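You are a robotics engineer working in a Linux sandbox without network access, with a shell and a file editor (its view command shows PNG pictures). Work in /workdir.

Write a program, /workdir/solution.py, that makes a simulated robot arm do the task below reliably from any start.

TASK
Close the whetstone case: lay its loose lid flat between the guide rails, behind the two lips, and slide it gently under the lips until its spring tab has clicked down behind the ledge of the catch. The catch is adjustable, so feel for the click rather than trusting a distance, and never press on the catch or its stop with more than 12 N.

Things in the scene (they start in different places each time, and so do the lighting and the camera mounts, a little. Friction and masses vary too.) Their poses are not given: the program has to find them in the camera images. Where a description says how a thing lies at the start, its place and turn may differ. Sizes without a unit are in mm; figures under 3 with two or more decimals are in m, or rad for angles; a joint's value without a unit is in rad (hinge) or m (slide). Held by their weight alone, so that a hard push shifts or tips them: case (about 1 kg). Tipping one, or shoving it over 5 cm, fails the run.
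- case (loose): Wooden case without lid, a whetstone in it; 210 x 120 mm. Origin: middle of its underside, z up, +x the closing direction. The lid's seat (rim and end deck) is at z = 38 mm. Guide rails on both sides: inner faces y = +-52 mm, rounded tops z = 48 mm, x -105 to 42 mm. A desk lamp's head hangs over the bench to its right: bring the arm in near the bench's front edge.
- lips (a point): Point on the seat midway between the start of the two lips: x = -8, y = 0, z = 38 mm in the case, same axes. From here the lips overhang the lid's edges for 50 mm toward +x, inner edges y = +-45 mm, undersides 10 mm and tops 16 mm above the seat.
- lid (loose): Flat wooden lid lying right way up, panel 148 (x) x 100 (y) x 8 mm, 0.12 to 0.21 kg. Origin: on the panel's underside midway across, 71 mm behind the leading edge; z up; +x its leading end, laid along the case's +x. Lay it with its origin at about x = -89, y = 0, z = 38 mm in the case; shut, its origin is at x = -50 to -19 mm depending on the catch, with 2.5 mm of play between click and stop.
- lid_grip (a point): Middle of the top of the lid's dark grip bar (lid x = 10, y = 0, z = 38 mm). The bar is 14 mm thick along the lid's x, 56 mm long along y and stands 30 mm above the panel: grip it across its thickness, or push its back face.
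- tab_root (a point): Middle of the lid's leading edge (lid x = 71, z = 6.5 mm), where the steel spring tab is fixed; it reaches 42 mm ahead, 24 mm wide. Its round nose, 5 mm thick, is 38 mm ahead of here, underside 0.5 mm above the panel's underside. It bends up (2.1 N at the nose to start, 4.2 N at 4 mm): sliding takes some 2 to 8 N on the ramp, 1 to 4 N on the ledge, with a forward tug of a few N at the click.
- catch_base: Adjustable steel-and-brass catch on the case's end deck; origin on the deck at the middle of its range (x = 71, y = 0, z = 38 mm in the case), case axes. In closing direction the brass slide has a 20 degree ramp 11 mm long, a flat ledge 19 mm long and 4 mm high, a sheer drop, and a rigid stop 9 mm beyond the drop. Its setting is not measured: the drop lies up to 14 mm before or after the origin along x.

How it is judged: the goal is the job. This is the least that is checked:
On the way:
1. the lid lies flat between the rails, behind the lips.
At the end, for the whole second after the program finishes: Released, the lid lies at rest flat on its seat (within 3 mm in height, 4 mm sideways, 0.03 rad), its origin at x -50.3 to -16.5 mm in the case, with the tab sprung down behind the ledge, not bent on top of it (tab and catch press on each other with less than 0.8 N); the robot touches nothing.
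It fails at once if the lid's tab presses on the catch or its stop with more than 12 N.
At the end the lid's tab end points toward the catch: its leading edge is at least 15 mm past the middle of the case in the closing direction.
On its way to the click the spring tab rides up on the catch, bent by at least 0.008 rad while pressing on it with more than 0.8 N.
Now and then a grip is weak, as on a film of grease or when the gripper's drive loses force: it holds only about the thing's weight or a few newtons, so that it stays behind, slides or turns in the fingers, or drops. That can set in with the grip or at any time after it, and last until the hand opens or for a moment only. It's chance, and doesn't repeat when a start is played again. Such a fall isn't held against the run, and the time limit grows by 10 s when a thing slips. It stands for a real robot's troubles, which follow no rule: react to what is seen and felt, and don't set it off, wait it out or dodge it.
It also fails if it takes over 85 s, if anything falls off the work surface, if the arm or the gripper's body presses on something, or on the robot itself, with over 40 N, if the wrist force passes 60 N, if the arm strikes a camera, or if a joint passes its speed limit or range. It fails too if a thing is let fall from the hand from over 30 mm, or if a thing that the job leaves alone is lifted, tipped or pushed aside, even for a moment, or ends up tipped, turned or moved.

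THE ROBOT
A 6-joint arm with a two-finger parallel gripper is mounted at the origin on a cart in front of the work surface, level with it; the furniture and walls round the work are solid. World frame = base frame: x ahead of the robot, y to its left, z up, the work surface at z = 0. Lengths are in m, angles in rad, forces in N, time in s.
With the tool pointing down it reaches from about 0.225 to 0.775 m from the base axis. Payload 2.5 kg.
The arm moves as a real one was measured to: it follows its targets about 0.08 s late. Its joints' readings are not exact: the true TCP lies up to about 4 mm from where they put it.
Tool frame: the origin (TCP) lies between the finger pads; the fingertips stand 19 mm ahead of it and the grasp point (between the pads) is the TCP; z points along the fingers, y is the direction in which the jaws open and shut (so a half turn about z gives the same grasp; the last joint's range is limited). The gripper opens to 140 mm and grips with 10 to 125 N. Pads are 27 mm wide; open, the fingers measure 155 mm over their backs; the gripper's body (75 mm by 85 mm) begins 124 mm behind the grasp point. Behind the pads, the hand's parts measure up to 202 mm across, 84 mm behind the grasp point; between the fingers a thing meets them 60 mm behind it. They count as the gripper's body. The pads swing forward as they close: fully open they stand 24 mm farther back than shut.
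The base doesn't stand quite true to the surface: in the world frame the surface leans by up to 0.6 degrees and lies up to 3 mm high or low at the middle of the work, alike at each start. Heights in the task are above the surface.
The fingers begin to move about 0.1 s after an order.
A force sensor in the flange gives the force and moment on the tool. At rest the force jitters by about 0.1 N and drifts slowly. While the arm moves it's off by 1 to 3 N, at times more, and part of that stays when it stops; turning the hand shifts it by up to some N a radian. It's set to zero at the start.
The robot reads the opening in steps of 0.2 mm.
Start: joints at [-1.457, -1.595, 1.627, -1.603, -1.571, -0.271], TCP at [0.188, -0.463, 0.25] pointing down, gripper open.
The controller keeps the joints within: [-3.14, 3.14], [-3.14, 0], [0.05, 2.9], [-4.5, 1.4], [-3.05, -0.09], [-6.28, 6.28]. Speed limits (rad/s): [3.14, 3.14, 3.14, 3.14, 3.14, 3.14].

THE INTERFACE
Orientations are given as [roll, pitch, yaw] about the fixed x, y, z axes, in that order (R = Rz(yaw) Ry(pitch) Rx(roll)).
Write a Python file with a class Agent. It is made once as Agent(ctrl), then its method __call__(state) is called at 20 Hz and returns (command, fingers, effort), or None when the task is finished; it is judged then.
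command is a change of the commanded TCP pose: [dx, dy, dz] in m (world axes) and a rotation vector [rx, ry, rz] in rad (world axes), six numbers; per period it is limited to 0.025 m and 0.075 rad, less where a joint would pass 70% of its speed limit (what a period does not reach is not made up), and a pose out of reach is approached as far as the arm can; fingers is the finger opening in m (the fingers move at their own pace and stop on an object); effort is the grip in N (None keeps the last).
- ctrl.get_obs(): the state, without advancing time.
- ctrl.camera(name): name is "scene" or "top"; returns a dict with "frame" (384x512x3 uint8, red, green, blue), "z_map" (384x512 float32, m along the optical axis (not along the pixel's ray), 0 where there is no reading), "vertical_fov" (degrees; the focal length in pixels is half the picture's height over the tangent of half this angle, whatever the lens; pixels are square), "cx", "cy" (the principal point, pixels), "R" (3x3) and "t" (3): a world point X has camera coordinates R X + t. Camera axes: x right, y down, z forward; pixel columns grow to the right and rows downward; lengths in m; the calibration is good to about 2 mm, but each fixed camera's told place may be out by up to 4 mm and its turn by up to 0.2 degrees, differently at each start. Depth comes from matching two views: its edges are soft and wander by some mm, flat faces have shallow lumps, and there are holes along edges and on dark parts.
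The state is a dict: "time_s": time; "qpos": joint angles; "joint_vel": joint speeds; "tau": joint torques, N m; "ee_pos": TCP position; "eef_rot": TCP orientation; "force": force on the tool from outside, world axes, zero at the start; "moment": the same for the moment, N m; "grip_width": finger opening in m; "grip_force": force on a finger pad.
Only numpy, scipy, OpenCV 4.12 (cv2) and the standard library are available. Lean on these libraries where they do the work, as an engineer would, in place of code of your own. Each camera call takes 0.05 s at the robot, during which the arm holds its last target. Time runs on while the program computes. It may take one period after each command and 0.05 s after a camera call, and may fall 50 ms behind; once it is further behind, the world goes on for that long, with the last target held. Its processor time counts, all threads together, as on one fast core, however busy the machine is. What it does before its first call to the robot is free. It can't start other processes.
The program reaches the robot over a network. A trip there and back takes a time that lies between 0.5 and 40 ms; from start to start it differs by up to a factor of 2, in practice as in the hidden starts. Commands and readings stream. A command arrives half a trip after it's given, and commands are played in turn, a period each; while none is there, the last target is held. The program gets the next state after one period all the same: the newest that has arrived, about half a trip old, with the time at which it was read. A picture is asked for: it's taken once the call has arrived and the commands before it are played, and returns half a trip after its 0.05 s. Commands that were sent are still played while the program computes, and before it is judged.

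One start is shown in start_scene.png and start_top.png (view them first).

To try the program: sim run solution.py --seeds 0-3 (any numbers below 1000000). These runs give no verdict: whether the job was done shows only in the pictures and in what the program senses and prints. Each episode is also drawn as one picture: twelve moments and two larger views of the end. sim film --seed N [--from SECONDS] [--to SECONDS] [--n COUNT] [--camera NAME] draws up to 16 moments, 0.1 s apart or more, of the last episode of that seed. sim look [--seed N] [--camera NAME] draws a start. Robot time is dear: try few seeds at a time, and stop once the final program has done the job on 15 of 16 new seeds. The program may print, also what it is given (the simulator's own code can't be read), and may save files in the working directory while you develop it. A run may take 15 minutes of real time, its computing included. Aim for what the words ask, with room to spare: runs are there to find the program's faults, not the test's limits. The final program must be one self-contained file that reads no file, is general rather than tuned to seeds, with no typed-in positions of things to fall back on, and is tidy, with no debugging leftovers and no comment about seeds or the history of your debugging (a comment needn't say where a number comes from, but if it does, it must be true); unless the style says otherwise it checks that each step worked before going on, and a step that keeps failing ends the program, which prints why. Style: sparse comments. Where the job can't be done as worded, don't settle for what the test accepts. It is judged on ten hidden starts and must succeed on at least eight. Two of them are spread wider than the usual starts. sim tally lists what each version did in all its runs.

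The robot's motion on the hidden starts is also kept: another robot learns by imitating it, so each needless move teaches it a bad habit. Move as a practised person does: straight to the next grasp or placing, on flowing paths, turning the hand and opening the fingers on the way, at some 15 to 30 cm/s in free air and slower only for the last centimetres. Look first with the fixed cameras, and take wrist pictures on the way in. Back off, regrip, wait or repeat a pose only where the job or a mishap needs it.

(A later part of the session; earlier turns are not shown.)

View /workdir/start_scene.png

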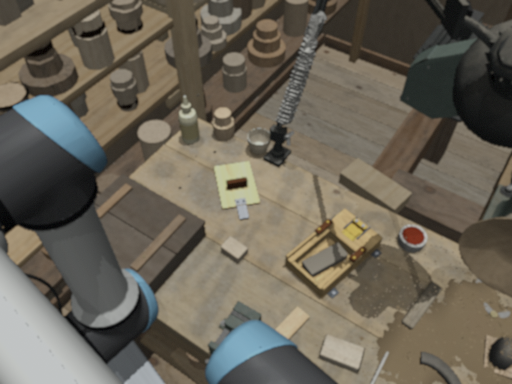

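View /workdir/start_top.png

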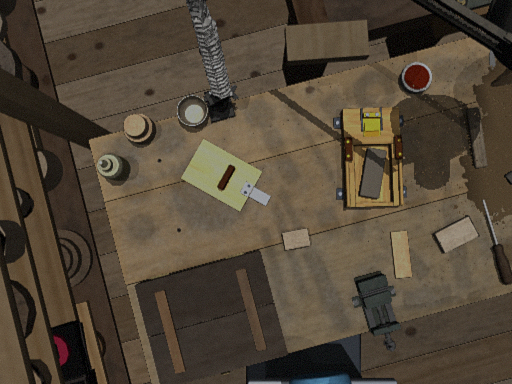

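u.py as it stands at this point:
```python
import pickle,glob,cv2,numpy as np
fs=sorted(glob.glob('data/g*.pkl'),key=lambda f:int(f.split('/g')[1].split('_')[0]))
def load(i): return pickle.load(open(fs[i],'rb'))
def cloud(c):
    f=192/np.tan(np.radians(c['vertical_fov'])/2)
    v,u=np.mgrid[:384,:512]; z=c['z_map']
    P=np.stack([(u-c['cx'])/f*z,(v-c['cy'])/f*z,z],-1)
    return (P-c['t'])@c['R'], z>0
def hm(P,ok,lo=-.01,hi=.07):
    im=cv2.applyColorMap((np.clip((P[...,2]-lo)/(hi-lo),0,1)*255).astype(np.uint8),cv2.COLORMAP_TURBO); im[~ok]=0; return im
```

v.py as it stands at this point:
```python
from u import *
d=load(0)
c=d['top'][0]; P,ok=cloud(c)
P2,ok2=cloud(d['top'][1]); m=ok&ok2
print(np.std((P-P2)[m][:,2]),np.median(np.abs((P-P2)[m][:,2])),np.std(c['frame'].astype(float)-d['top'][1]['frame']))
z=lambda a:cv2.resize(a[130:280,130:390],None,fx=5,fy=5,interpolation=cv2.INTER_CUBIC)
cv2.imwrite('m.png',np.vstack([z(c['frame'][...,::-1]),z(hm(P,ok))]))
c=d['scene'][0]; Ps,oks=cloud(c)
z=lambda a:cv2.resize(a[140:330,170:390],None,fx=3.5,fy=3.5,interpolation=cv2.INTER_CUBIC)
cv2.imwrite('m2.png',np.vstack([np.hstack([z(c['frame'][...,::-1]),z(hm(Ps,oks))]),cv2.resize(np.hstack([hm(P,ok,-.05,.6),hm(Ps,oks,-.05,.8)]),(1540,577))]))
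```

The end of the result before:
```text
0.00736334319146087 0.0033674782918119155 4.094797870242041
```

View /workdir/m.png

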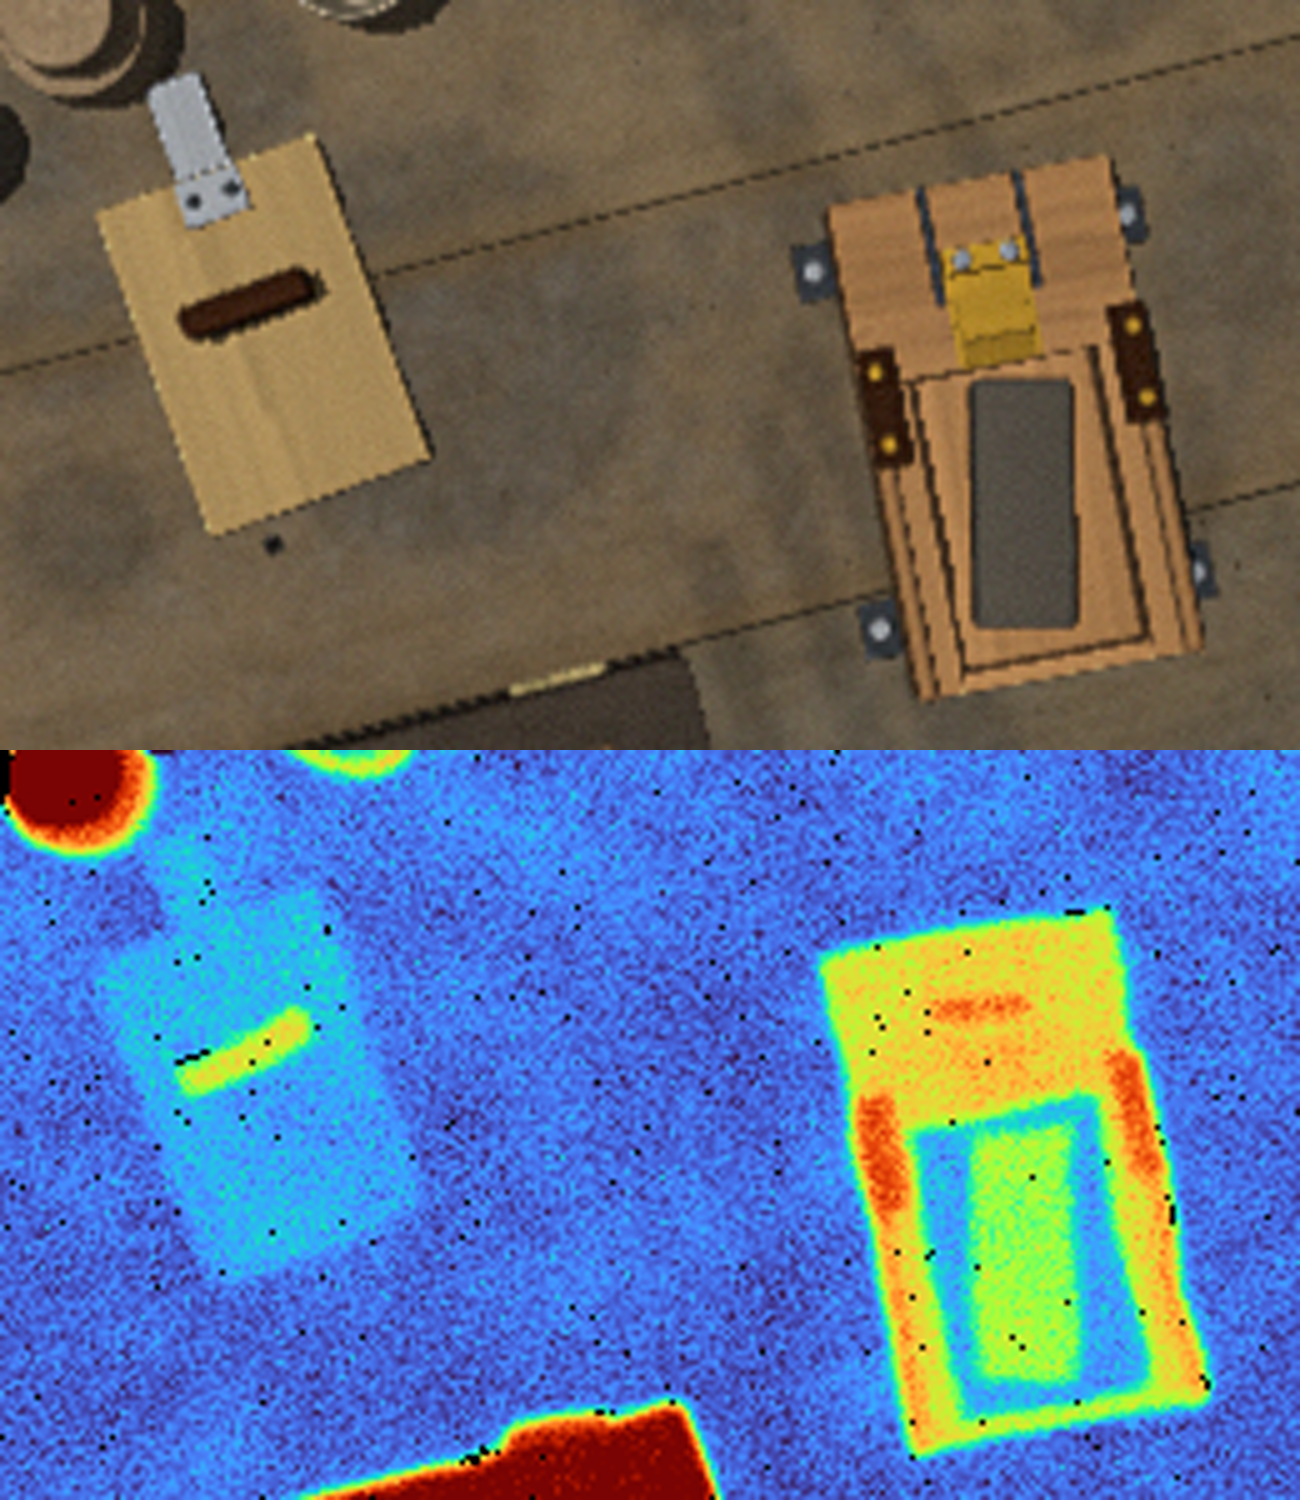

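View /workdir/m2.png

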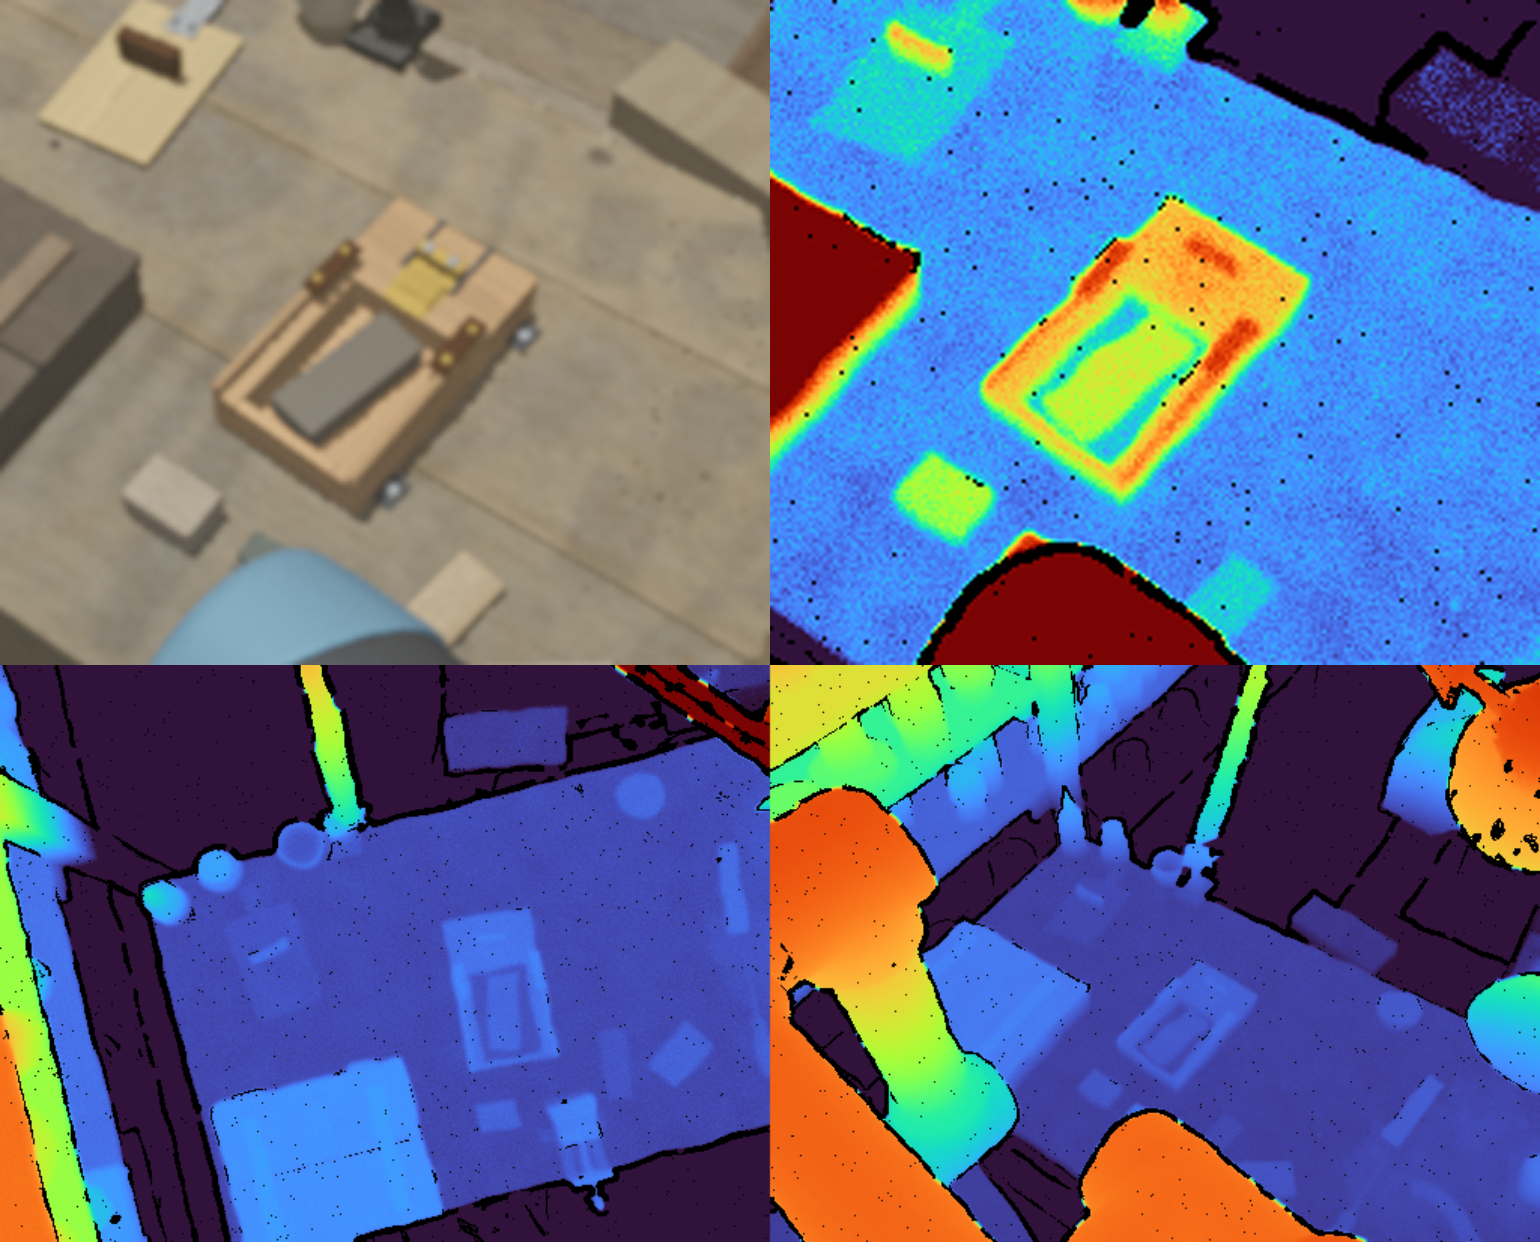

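```bash
cd /workdir; cat > v.py <<'E'
from u import *
ims=[]
for i in (0,5):
  d=load(i)
  H=np.full((900,1000),-1.)
  for n in('top','scene'):
    P,ok=cloud(d[n][0]); p=P[ok]
    r=((1.2-p[:,0])/.0015).astype(int); c=((.85-p[:,1])/.0015).astype(int); m=(r>=0)&(r<900)&(c>=0)&(c<1000)
    np.maximum.at(H,(r[m],c[m]),p[m,2])
    if n=='scene':
        q=P[30:145,455:][ok[30:145,455:]]; q=q[q[:,2]>.4]; print('lamp',q.min(0),q.max(0))
        q=P[220:290,462:][ok[220:290,462:]]; q=q[q[:,2]>.1]; print('disc',q.min(0),q.max(0))
  H=cv2.dilate(H,np.ones((2,2)))
  im=cv2.applyColorMap((np.clip(H/.8,0,1)**.6*255).astype(np.uint8),cv2.COLORMAP_TURBO); im[H<-.05]=0
  for v in np.arange(-.6,1.2,.2):
    r=int((1.2-v)/.0015);c=int((.85-v)/.0015)
    cv2.line(im,(0,r),(999,r),(128,)*3);cv2.line(im,(c,0),(c,899),(128,)*3)
    cv2.putText(im,'%.1f'%v,(0,r),0,.5,(255,)*3);cv2.putText(im,'%.1f'%v,(c,15),0,.5,(255,)*3)
  ims.append(im)
cv2.imwrite('m.png',ims[0])
E
python3 v.py; sim look --seed 0; sim look --seed 0 --camera foo; ls pics
```

View /workdir/m.png

```text
lamp [ 0.61807981 -0.32178764  0.40014415] [ 1.02518328 -0.06208387  0.67200826]
disc [ 0.74648827 -0.43308773  0.10001974] [ 0.79998372 -0.30515462  0.24744024]
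lamp [ 0.61931929 -0.31724692  0.41981605] [ 1.0035633  -0.08861854  0.68100094]
disc [ 0.75338165 -0.43069415  0.10007611] [ 0.95123019 -0.30861067  0.29728962]
picture: /workdir/pics/look_1.png
look_1.png
refused: cameras: scene, top
```

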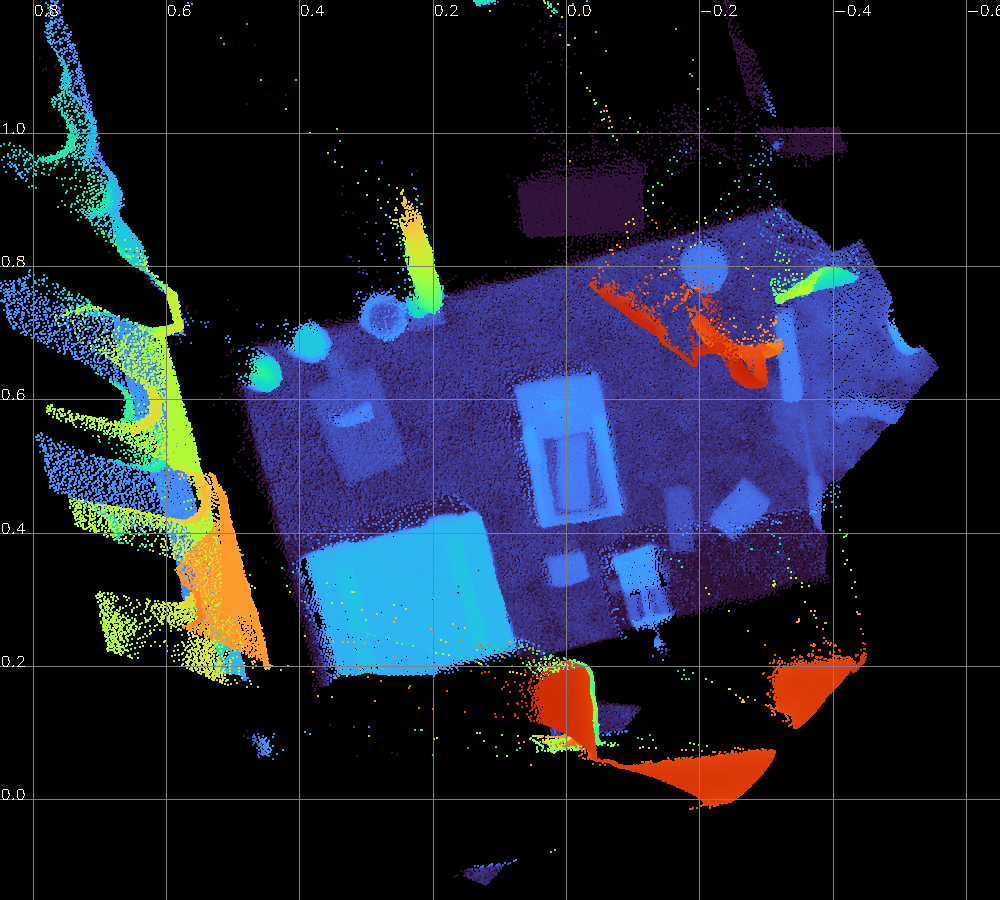

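```bash
cd /workdir; cat > vis.py <<'E'
import cv2
import numpy as np
from scipy import ndimage
from scipy.optimize import least_squares
from scipy.spatial.transform import Rotation as Rot

cv2.setNumThreads(1)
MM = 1e-3
CELL = 2.5 * MM
MAP_ORIGIN = np.array([0.15, -0.45])
MAP_SHAPE = (300, 420)


class Pose:
    def __init__(self, p=(0, 0, 0), R=np.eye(3)):
        self.p, self.R = np.array(p, float), np.array(R, float)

    def __mul__(self, other):
        return Pose(self(other.p), self.R @ other.R)

    def __call__(self, points):
        return np.asarray(points) @ self.R.T + self.p

    def inv(self):
        return Pose(-self.R.T @ self.p, self.R.T)

    @property
    def yaw(self):
        return np.arctan2(self.R[1, 0], self.R[0, 0])

    @property
    def tilt(self):
        return np.arccos(np.clip(self.R[2, 2], -1, 1))


def turn(vector):
    return cv2.Rodrigues(np.array(vector, float))[0]


def planar(x=0.0, y=0.0, z=0.0, yaw=0.0):
    return Pose((x, y, z), turn((0, 0, yaw)))


def grid(x0, x1, y0, y1, z, step=6):
    x, y = np.meshgrid(np.linspace(x0, x1, int((x1 - x0) / step) + 1),
                       np.linspace(y0, y1, int((y1 - y0) / step) + 1))
    return np.c_[x.ravel(), y.ravel(), np.full(x.size, z)] * MM


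def outline(x0, x1, y0, y1, z, drop, sides="xXyY"):
    """Points on a box's top edges: position, outward normal, height of the face below."""
    rows = []
    for side in sides:
        out = 1 if side.isupper() else -1
        if side in "xX":
            rows += [(x1 if out > 0 else x0, y, z, out, 0, 0, drop) for y in np.arange(y0 + 3, y1 - 2, 4)]
        else:
            rows += [(x, y1 if out > 0 else y0, z, 0, out, 0, drop) for x in np.arange(x0 + 3, x1 - 2, 4)]
    return np.array(rows) * [MM, MM, MM, 1, 1, 1, MM]


LID_EDGES = np.vstack([
    outline(-77, 71, -50, 50, 8, 8, "xyY"), outline(-77, 71, -50, -14, 8, 8, "X"),
    outline(-77, 71, 14, 50, 8, 8, "X"), outline(73, 113, -12, 12, 7, 1, "XyY")])
LID_FACES = np.vstack([grid(-69, -10, -42, 42, 8), grid(30, 63, -42, 42, 8)])
CASE_EDGES = np.vstack([
    outline(44, 105, -60, 60, 38, 38, "XyY"), outline(-105, 105, -52, 52, 38, 38, "x"),
    outline(-105, -10, -60, 60, 44, 44, "yY"),
    outline(-8, 42, 45, 60, 54, 6), outline(-8, 42, -60, -45, 54, 6)])
CASE_FACES = np.vstack([grid(52, 97, 28, 52, 38, 4), grid(52, 97, -52, -28, 38, 4)])


class View:
    def __init__(self, shots, correction=Pose()):
        c = shots[0]
        self.colour = cv2.GaussianBlur(np.mean([s["frame"] for s in shots], 0, dtype=np.float32), (0, 0), 0.5)
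        z = np.array([s["z_map"] for s in shots])
        self.depth = z.sum(0) / np.maximum((z > 0).sum(0), 1).astype(np.float32)
        self.focal = z.shape[1] / 2 / np.tan(np.radians(c["vertical_fov"]) / 2)
        self.centre = np.array([c["cx"], c["cy"]])
        self.pose = correction * Pose(c["t"], c["R"]).inv()

    def project(self, points):
        q = (points - self.pose.p) @ self.pose.R
        return q[..., :2] / q[..., 2:] * self.focal + self.centre, q[..., 2]

    def unproject(self, uv, z):
        return self.pose(np.c_[(uv - self.centre) / self.focal * z[:, None], z])

    def depth_at(self, uv):
        return ndimage.map_coordinates(self.depth, [uv[..., 1], uv[..., 0]], order=0)

    def colour_at(self, uv):
        return cv2.remap(self.colour, uv.astype(np.float32), None, cv2.INTER_CUBIC)

    def cloud(self):
        v, u = np.nonzero(self.depth)
        return self.unproject(np.c_[u, v], cv2.medianBlur(self.depth, 3)[v, u])


def fit_plane(points, tolerances):
    """Pose whose xy plane fits the points, its origin on the z axis."""
    A = np.c_[points[:, :2], np.ones(len(points))]
    k = np.array([0, 0, np.median(points[:, 2])])
    for tolerance in tolerances:
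        near = np.abs(A @ k - points[:, 2]) < tolerance
        k = np.linalg.lstsq(A[near], points[near, 2], rcond=None)[0]
    return Pose((0, 0, k[2]), turn((np.arctan(k[1]), -np.arctan(k[0]), 0)))


def find_bench(view):
    points = view.cloud()[::7]
    return fit_plane(points[np.abs(points[:, 2]) < 0.02], (0.012, 0.006, 0.004, 0.004))


def cells(points):
    index = np.rint((points[..., :2] - MAP_ORIGIN) / CELL).astype(int)
    return tuple(np.clip(index[..., k], 0, MAP_SHAPE[k] - 1) for k in (0, 1))


def height_map(view):
    points = view.cloud()
    points = points[points[:, 2] < 0.3]
    height = np.full(MAP_SHAPE, -1, np.float32)
    np.maximum.at(height, cells(points), points[:, 2].astype(np.float32))
    nearest = ndimage.distance_transform_edt(height == -1, return_distances=False, return_indices=True)
    return np.maximum(height[tuple(nearest)], 0)


def search(image, kernel_of, yaws, count):
    """Best places and turns for a kernel, given as a function of x and y in mm."""
    x, y = np.mgrid[-50:51, -50:51] * CELL / MM
    scores = np.array([cv2.filter2D(image, -1, np.float32(kernel_of(c * x + s * y, c * y - s * x)))
                       for c, s in zip(np.cos(yaws), np.sin(yaws))])
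    best, found = scores.max(0), []
    for _ in range(count):
        i, j = np.unravel_index(best.argmax(), MAP_SHAPE)
        found.append(planar(*(MAP_ORIGIN + CELL * np.array([i, j])), 0, yaws[scores[:, i, j].argmax()]))
        cv2.circle(best, (int(j), int(i)), 16, -1e9, -1)
    return found


def contrast(inside, outside):
    return inside / inside.sum() - outside / outside.sum()


def case_kernel(x, y):
    body = (abs(x) < 105) & (abs(y) < 60)
    rim = body & ((x > 25) | (x < -95) | (abs(y) > 42))
    return contrast(rim, (abs(x) < 120) & (abs(y) < 75) & ~rim)


def bar_kernel(x, y):
    return contrast((abs(x) < 7) & (abs(y) < 28), (np.hypot(x, y) < 50) & ((abs(x) > 10) | (abs(y) > 31)))


def match_edges(view, pose, edges, reach):
    """Picture edges near the model's visible ones: model points, pixels, normals, weights."""
    points, normals = pose(edges[:, :3]), edges[:, 3:6] @ pose.R.T
    uv, z = view.project(points)
    along = view.project(points + MM * np.cross(pose.R[:, 2], normals))[0] - uv
    across = along[:, ::-1] * [1, -1] / np.linalg.norm(along, axis=1, keepdims=True)
    across *= np.sign(np.sum(across * (view.project(points + MM * normals)[0] - uv), 1))[:, None]
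    steps = np.arange(-reach - 0.5, reach + 0.6, 0.25)
    line = uv[:, None] + steps[:, None] * across[:, None]
    seen = view.depth_at(line[:, ::4])
    visible = ~np.any((seen > 0) & (seen < z[:, None] - 0.03), 1) & np.any(seen > 0, 1)
    tangent = across[:, None, ::-1] * [1, -1]
    profile = np.sqrt(np.maximum(sum(view.colour_at(line + k * tangent) for k in (-0.7, 0, 0.7)), 0) / 3)
    slope = np.linalg.norm(profile[:, 4:] - profile[:, :-4], axis=2)
    steps = steps[2:-2]
    peak = (slope * np.exp(-0.5 * (steps / reach) ** 2)).argmax(1).clip(1, len(steps) - 2)
    a, b, c = (slope[np.arange(len(uv)), peak + k] for k in (-1, 0, 1))
    offset = steps[peak] + 0.25 * np.clip(0.5 * (a - c) / np.minimum(a - 2 * b + c, -1e-6), -2, 2)
    face = np.sum(across * (view.project(points - edges[:, 6:] * pose.R[:, 2])[0] - uv), 1)
    weight = np.clip(b - 0.4, 0, 1) * np.where((face > 0.6) & (face < 3), 0.3, 1)
    return edges[visible, :3], (uv + offset[:, None] * across)[visible], across[visible], weight[visible]


def match_faces(view, pose, faces):
    uv, z = view.project(pose(faces))
    seen = view.depth_at(uv)
    near = np.abs(seen - z) < 0.02
    return view.unproject(uv[near], seen[near])


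def refine(views, pose, edges, faces, free, reaches=(4, 2.5, 1.5, 1.5)):
    """Fit the free ones of the pose's six coordinates; also gives how many edge points agree."""
    def moved(values):
        change = np.zeros(6)
        change[free] = values
        return pose * Pose(change[:3] * MM, turn(change[3:] * 0.01))

    def edge_errors(trial):
        return np.concatenate([np.sum((view.project(trial(points))[0] - uv) * across, 1)
                               for view, (points, uv, across, _) in zip(views, matches)])

    def residuals(values):
        trial = moved(values)
        heights = (surface - trial.p) @ trial.R[:, 2] - faces[0, 2]
        return np.r_[edge_errors(trial) * weights / 0.4, heights / (5 * MM), 0.1 * values]

    for reach in reaches:
        matches = [match_edges(view, pose, edges, reach) for view in views]
        weights = np.concatenate([m[3] for m in matches])
        surface = np.vstack([match_faces(view, pose, faces) for view in views])
        pose = moved(least_squares(residuals, np.zeros(len(free)), loss="soft_l1", max_nfev=6).x)
    agree = np.sum((np.abs(edge_errors(pose)) < 0.7) & (weights > 0.15))
    return pose, agree, len(weights)


FLAT, FREE = [0, 1, 5], [0, 1, 2, 3, 4, 5]


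def find_case(view, height):
    band = np.float32(np.abs(height - 0.043) < 0.016)
    guess = search(band, case_kernel, np.radians(np.arange(0, 360, 6)), 1)[0]
    return refine([view], guess, CASE_EDGES, CASE_FACES, FLAT)


def find_lid(views, height):
    ridge = cv2.morphologyEx(height, cv2.MORPH_TOPHAT, cv2.getStructuringElement(cv2.MORPH_ELLIPSE, (11, 11)))
    fits = []
    for bar in search(np.minimum(ridge, 0.03), bar_kernel, np.radians(np.arange(0, 180, 6)), 2):
        around = np.vstack([grid(-50, -18, -36, 36, 0, 3), grid(18, 50, -36, 36, 0, 3)])
        around[:, 2] = height[cells(bar(around))]
        panel = bar * fit_plane(around, (0.03, 0.008, 0.005))
        for yaw in (0, np.pi):
            guess = panel * planar(yaw=yaw) * planar(-10 * MM, 0, -8 * MM)
            fits.append(refine(views, guess, LID_EDGES, LID_FACES, FREE, (5, 3)))
    print([f[1] for f in fits],end=' ')
    return refine(views, max(fits, key=lambda fit: fit[1])[0], LID_EDGES, LID_FACES, FREE, (2, 1.5))
E
cat > v.py <<'E'
from u import *
from vis import *
import time
def rect(v,pose,z,xr,yr,s=.25):
    x,y=np.meshgrid(np.arange(*xr,s),np.arange(yr[1],yr[0],-s))
    return v.colour_at(v.project(pose(np.stack([x,y,0*x+z],-1)*MM))[0])
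A=[];B=[];C=[]
np.set_printoptions(precision=1,suppress=True)
for i in range(12):
    d=load(i); t=time.process_time()
    b=find_bench(View(d['top'])); bs=find_bench(View(d['scene']))
    top=View(d['top'],b.inv()); sc=View(d['scene'],bs.inv())
    H=height_map(top); case,a,n=find_case(top,H); lid,a2,n2=find_lid([top],H); t=time.process_time()-t
    cs,a3,n3=refine([sc],case,CASE_EDGES,CASE_FACES,FLAT,(6,4,2.5,1.5)); ls,a4,n4=refine([sc],lid,LID_EDGES,LID_FACES,FREE,(6,4,2.5,1.5))
    print(i,'%.2f'%t,(a,n),(a2,n2),(a3,n3),(a4,n4),'\n   bench',b((.55,.1,0))[2]*1e3//.1/10,bs((.55,.1,0))[2]*1e3//.1/10,b.R[:2,2]*1e3,bs.R[:2,2]*1e3,'case',case.p*1e3,'%.0f'%np.degrees(case.yaw),'lid',lid.p*1e3,'%.0f %.1f'%(np.degrees(lid.yaw),np.degrees(lid.tilt)),'d',(cs.p-case.p)*1e3,(ls.p-lid.p)*1e3,np.degrees([cs.yaw-case.yaw,ls.yaw-lid.yaw]))
    A.append(rect(top,case,38,(-125,125),(-80,80)));B.append(rect(top,lid,8,(-125,125),(-80,80)));C.append(rect(top,case,54,(-125,125),(-80,80)))
def g(im):
    im=np.clip(im[...,::-1]*1.3,0,255).astype(np.uint8).copy()
    for x in range(-120,121,10): cv2.line(im,((x+125)*4,315),((x+125)*4,325+10*(x%50==0)),(255,255,0))
    for y in range(-70,71,10): cv2.line(im,(495,(80-y)*4),(505,(80-y)*4),(255,255,0))
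    return im
cv2.imwrite('m.png',np.vstack([np.hstack([g(np.mean(A,0)),g(np.mean(B,0))]),np.hstack([g(np.mean(C,0)),g(A[0])])]))
E
sed -i 's/return pose, agree, len/return pose, int(agree), len/' vis.py; OMP_NUM_THREADS=1 python3 v.py
```

View /workdir/m.png

```text
[13, 29, 25, 22] 0 1.12 (167, 188) (30, 127) (112, 188) (28, 124) 
   bench 0.4 4.9 [-9.1 -1. ] [-5.8 -1. ] case [527.6  -2.3   0. ] 11 lid [511.4  55.4   2.8] -72 14.5 d [-6.  -2.2  0. ] [27.9 -6.7  8.2] [  0.2 -17.5]
[22, 22, 7, 9] 1 1.01 (171, 188) (42, 127) (118, 188) (34, 115) 
   bench 8.4 3.4 [-9.7 -2. ] [-10.6  -0.2] case [611.7 -51.8   0. ] 3 lid [593.4 -14.    5.7] 83 16.2 d [-6. -0.  0.] [ 1.2 -1.9  0.7] [0.3 2.1]
[45, 20, 15, 18] 2 1.00 (158, 188) (47, 127) (108, 188) (23, 117) 
   bench 6.0 -0.2 [-8.1  1.6] [-12.    3.9] case [646.  -39.8   0. ] -14 lid [633.5  -1.4   6. ] 77 16.5 d [0.2 0.5 0. ] [-0.5  5.1  2.6] [0.1 3.7]
[44, 18, 33, 26] 3 1.00 (179, 188) (48, 127) (124, 188) (33, 118) 
   bench -1.4 0.8 [-8.  -2.8] [-10.3  -0.3] case [632.8 -83.7   0. ] -6 lid [617.9 -44.9   6.1] 81 17.6 d [ 3.4 -5.1  0. ] [-6.4  2.3  1.5] [ 0. -7.]
[23, 24, 16, 18] 4 0.91 (161, 188) (29, 130) (101, 188) (30, 120) 
   bench -1.4 1.1 [-6.9 -0.2] [-10.3   2.3] case [588.   95.4   0. ] 4 lid [562.6 150.9   2. ] -86 14.3 d [-0.1 -2.   0. ] [ 1.5 -7.8  6. ] [0.1 3.5]
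[7, 8, 10, 15] 5 1.01 (174, 188) (14, 98) (142, 188) (5, 105) 
   bench 5.5 3.4 [-10.3   0.7] [-10.6   1.8] case [597.1 -40.    0. ] 17 lid [658.6 604.7  24.1] -85 9.6 d [0.5 1.  0. ] [-26.8  -7.8   5.9] [-0.2 -6.5]
[20, 9, 21, 16] 6 1.00 (155, 188) (26, 135) (126, 188) (35, 125) 
   bench 3.4 -0.7 [-7.2 -1.2] [-9.6  2.4] case [523.6 -25.3   0. ] -15 lid [470.2  22.1   7.5] 73 16.7 d [ 1.4 -1.8  0. ] [17.3  5.9  0.3] [ 0.2 -3.7]
[39, 22, 13, 8] 7 1.01 (166, 188) (40, 128) (117, 188) (29, 108) 
   bench -0.8 0.3 [-12.8  -1.9] [-9.4  2.3] case [625.4 -78.6   0. ] -7 lid [612.6 -42.6   5. ] 78 15.5 d [-5.7 -1.7  0. ] [ 1.6 -4.7  2.4] [-0.3 -4.4]
[24, 29, 50, 36] 8 0.99 (114, 188) (54, 132) (134, 188) (38, 125) 
   bench 2.1 0.5 [-8.2 -1.8] [-12.5   3.2] case [603.3 -66.4   0. ] 11 lid [530.5 -49.6   6. ] 106 15.6 d [ 5.9 -2.   0. ] [ 7.5 14.1  0.5] [  1.3 -13.6]
[48, 10, 30, 13] 9 0.81 (173, 188) (48, 118) (160, 188) (18, 85) 
   bench -2.1 6.6 [-9.1 -4.2] [-10.7   0.3] case [536.7  -9.9   0. ] 0 lid [460.2 532.7  13.8] 105 19.0 d [-0.8 -1.   0. ] [-27.9 -15.3   7.7] [-0.6  7. ]
[22, 16, 2, 2] 10 0.82 (170, 188) (32, 129) (120, 188) (34, 110) 
   bench 5.7 2.4 [-9.7 -0.8] [-10.8  -2. ] case [636.8  54.1   0. ] 7 lid [630.5  86.    8.6] 103 18.8 d [-6.6 -0.1  0. ] [-12.8   5.3  -1.4] [  0.5 -11.6]
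[36, 29, 9, 5] 11 0.91 (171, 188) (39, 126) (141, 188) (44, 115) 
   bench 4.3 1.6 [-7.5 -0.6] [-7.5  2.5] case [635.4 -78.9   0. ] -12 lid [640.9 -49.    6.5] 79 18.3 d [ 0.3 -0.9  0. ] [-10.    3.6   1.1] [-0.9 -7.8]
```

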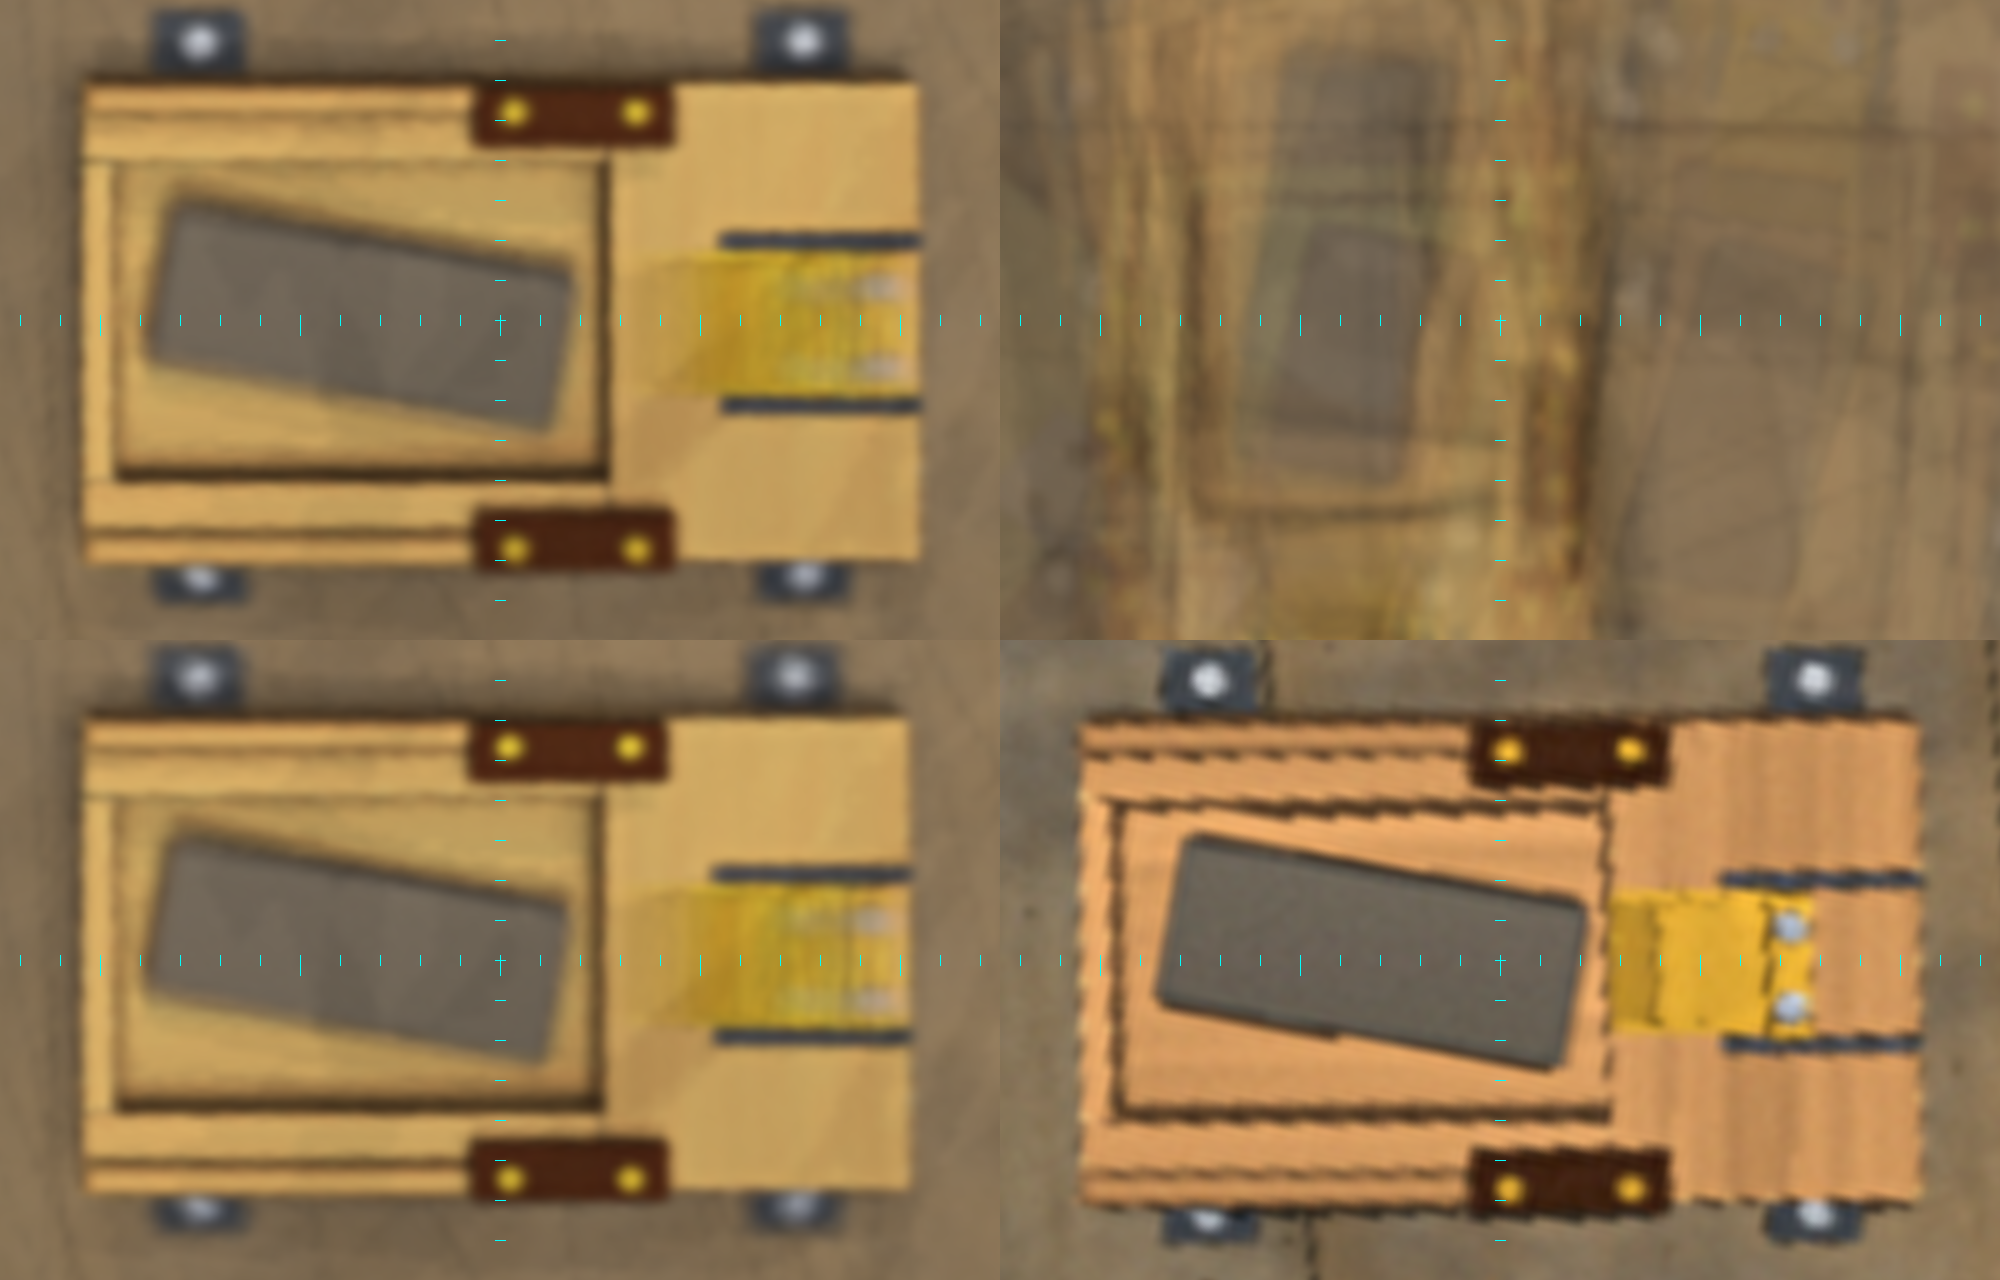

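```bash
cd /workdir; python3 - <<'E'
s=open('vis.py').read()
s=s[:s.index('def find_lid')]+'''def find_lid(views, height):
    """The lid lying right way up, level or not: a short ridge on a flat panel."""
    ridge = cv2.morphologyEx(height, cv2.MORPH_TOPHAT, cv2.getStructuringElement(cv2.MORPH_ELLIPSE, (11, 11)))
    ridge = np.clip(ridge - 0.01, 0, 0.018)
    guesses = []
    for bar in search(ridge, bar_kernel, np.radians(np.arange(0, 180, 9)), 12, 20):
        around = np.vstack([grid(-52, -16, -40, 40, 0, 4), grid(16, 52, -40, 40, 0, 4)])
        top = grid(-2, 2, -20, 20, 0, 4)
        for points in (around, top):
            points[:, 2] = height[cells(bar(points))]
        panel = fit_plane(around, (0.1, 0.012, 0.007))
        flat = np.mean(np.abs(panel.inv()(around)[:, 2]) < 0.007)
        raised = np.mean(np.abs(panel.inv()(top)[:, 2] - 0.03) < 0.009)
        guesses.append((flat * raised, bar * panel))
    print(np.sort([g[0] for g in guesses])[-3:]*100,end=' ')
    panel = max(guesses, key=lambda guess: guess[0])[1]
    fits = [refine(views, panel * planar(yaw=yaw) * planar(-10 * MM, 0, -8 * MM), LID_EDGES, LID_FACES, FREE, (5, 3))
            for yaw in (0, np.pi)]
    print([f[1] for f in fits],end=' ')
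    return refine(views, max(fits, key=lambda fit: fit[1])[0], LID_EDGES, LID_FACES, FREE, (3, 2, 1.5))
'''
s=s.replace("yaws, count):","yaws, count, radius):").replace("np.mgrid[-50:51, -50:51]","np.mgrid[-radius:radius + 1, -radius:radius + 1]").replace("np.arange(0, 360, 6)), 1)","np.arange(0, 360, 6)), 1, 56)").replace("CASE_FACES, FLAT)","CASE_FACES, FLAT, (5, 4, 2.5, 1.5, 1.5))").replace("45, 60, 54","45, 61, 54").replace("-60, -45, 54","-61, -45, 54")
open('vis.py','w').write(s)
E
OMP_NUM_THREADS=1 python3 v.py
```

View /workdir/m.png

```text
[72.4 79.8 86. ] [48, 13] 0 0.86 (178, 188) (56, 128) (107, 188) (37, 120) 
   bench 0.4 4.9 [-9.1 -1. ] [-5.8 -1. ] case [527.6  -2.3   0. ] 11 lid [472.6  22.6   7.7] 102 17.2 d [-5.9 -2.6  0. ] [15.9  7.   0.5] [ 0.3 -8.6]
[ 76.2  84.8 100. ] [58, 134] 1 0.60 (166, 188) (135, 135) (125, 188) (127, 131) 
   bench 8.4 3.4 [-9.7 -2. ] [-10.6  -0.2] case [611.7 -51.7   0. ] 3 lid [555.5 354.8   0.8] -58 1.9 d [-6.  -0.4  0. ] [-6.1  2.6  1. ] [0.4 0. ]
[ 80.7  81.  100. ] [133, 59] 2 0.58 (162, 188) (132, 135) (99, 188) (135, 135) 
   bench 6.0 -0.2 [-8.1  1.6] [-12.    3.9] case [646.1 -39.8   0. ] -14 lid [546.7 254.5  -0.2] 93 1.0 d [0.2 0.  0. ] [1.8 3.9 0.8] [ 0.2 -0.2]
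[59.7 81.  85.7] [16, 26] 3 0.81 (179, 188) (32, 132) (115, 188) (27, 129) 
   bench -1.4 0.8 [-8.  -2.8] [-10.3  -0.3] case [632.8 -83.5   0. ] -6 lid [577.4 -10.    2.6] -92 15.4 d [ 3.3 -5.6  0. ] [-1.6 18.9 -3.1] [0.  5.6]
[ 78.1  88.1 100. ] [60, 135] 4 0.60 (160, 188) (135, 135) (88, 188) (133, 135) 
   bench -1.4 1.1 [-6.9 -0.2] [-10.3   2.3] case [588.   95.4   0. ] 4 lid [550.  304.9  -0.3] -125 2.2 d [-0.1 -2.2  0. ] [-1.1 -0.4  1.6] [0.2 0.6]
[ 79.5  81.4 100. ] [130, 61] 5 0.59 (162, 188) (129, 135) (139, 188) (133, 134) 
   bench 5.5 3.4 [-10.3   0.7] [-10.6   1.8] case [596.9 -39.5   0. ] 17 lid [530.5 154.7  -1.2] 95 2.3 d [0.7 0.2 0. ] [1.5 3.4 1.4] [-0.5 -0.3]
[ 82.4  82.4 100. ] [63, 133] 6 0.59 (106, 188) (132, 135) (127, 188) (126, 133) 
   bench 3.4 -0.7 [-7.2 -1.2] [-9.6  2.4] case [524.3 -23.8   0. ] -17 lid [476.5 331.6  -0.3] -80 2.1 d [ 0.7 -3.5  0. ] [2.1 2.6 0.5] [1.6 0.9]
[ 80.2  85.  100. ] [62, 133] 7 0.60 (109, 188) (135, 135) (104, 188) (135, 135) 
   bench -0.8 0.3 [-12.8  -1.9] [-9.4  2.3] case [625.8 -76.    0. ] -9 lid [545.9 322.   -0.7] -154 2.1 d [-6.2 -4.7  0. ] [-2.7  0.6  2. ] [ 1.6 -0.2]
[ 75.5  84.3 100. ] [135, 59] 8 0.80 (118, 188) (135, 135) (135, 188) (132, 135) 
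   bench 2.1 0.5 [-8.2 -1.8] [-12.5   3.2] case [603.1 -65.3   0. ] 11 lid [563.5 250.5   0.4] 18 3.1 d [ 6.2 -3.3  0. ] [6.6 2.5 0.1] [1.8 0.3]
[ 80.7  88.6 100. ] [135, 64] 9 0.88 (174, 188) (135, 135) (162, 188) (127, 128) 
   bench -2.1 6.6 [-9.1 -4.2] [-10.7   0.3] case [536.7  -9.8   0. ] 0 lid [528.1 256.4  -0.4] 40 1.1 d [-0.8 -1.2  0. ] [-0.3 -1.5  1.5] [-0.7 -0.1]
[ 79.8  89.3 100. ] [69, 135] 10 0.69 (170, 188) (135, 135) (109, 188) (133, 135) 
   bench 5.7 2.4 [-9.7 -0.8] [-10.8  -2. ] case [636.8  54.1   0. ] 7 lid [538.1 368.2  -0.4] -132 3.0 d [-6.6 -0.3  0. ] [-6.6  4.7  1.1] [0.6 0. ]
[ 79.3  85.7 100. ] [62, 130] 11 0.67 (168, 188) (134, 135) (142, 188) (114, 133) 
   bench 4.3 1.6 [-7.5 -0.6] [-7.5  2.5] case [635.4 -78.9   0. ] -12 lid [557.1 285.6  -0.3] -45 2.0 d [ 0.3 -0.9  0. ] [0.6 0.3 0.9] [-0.9 -0.1]
```

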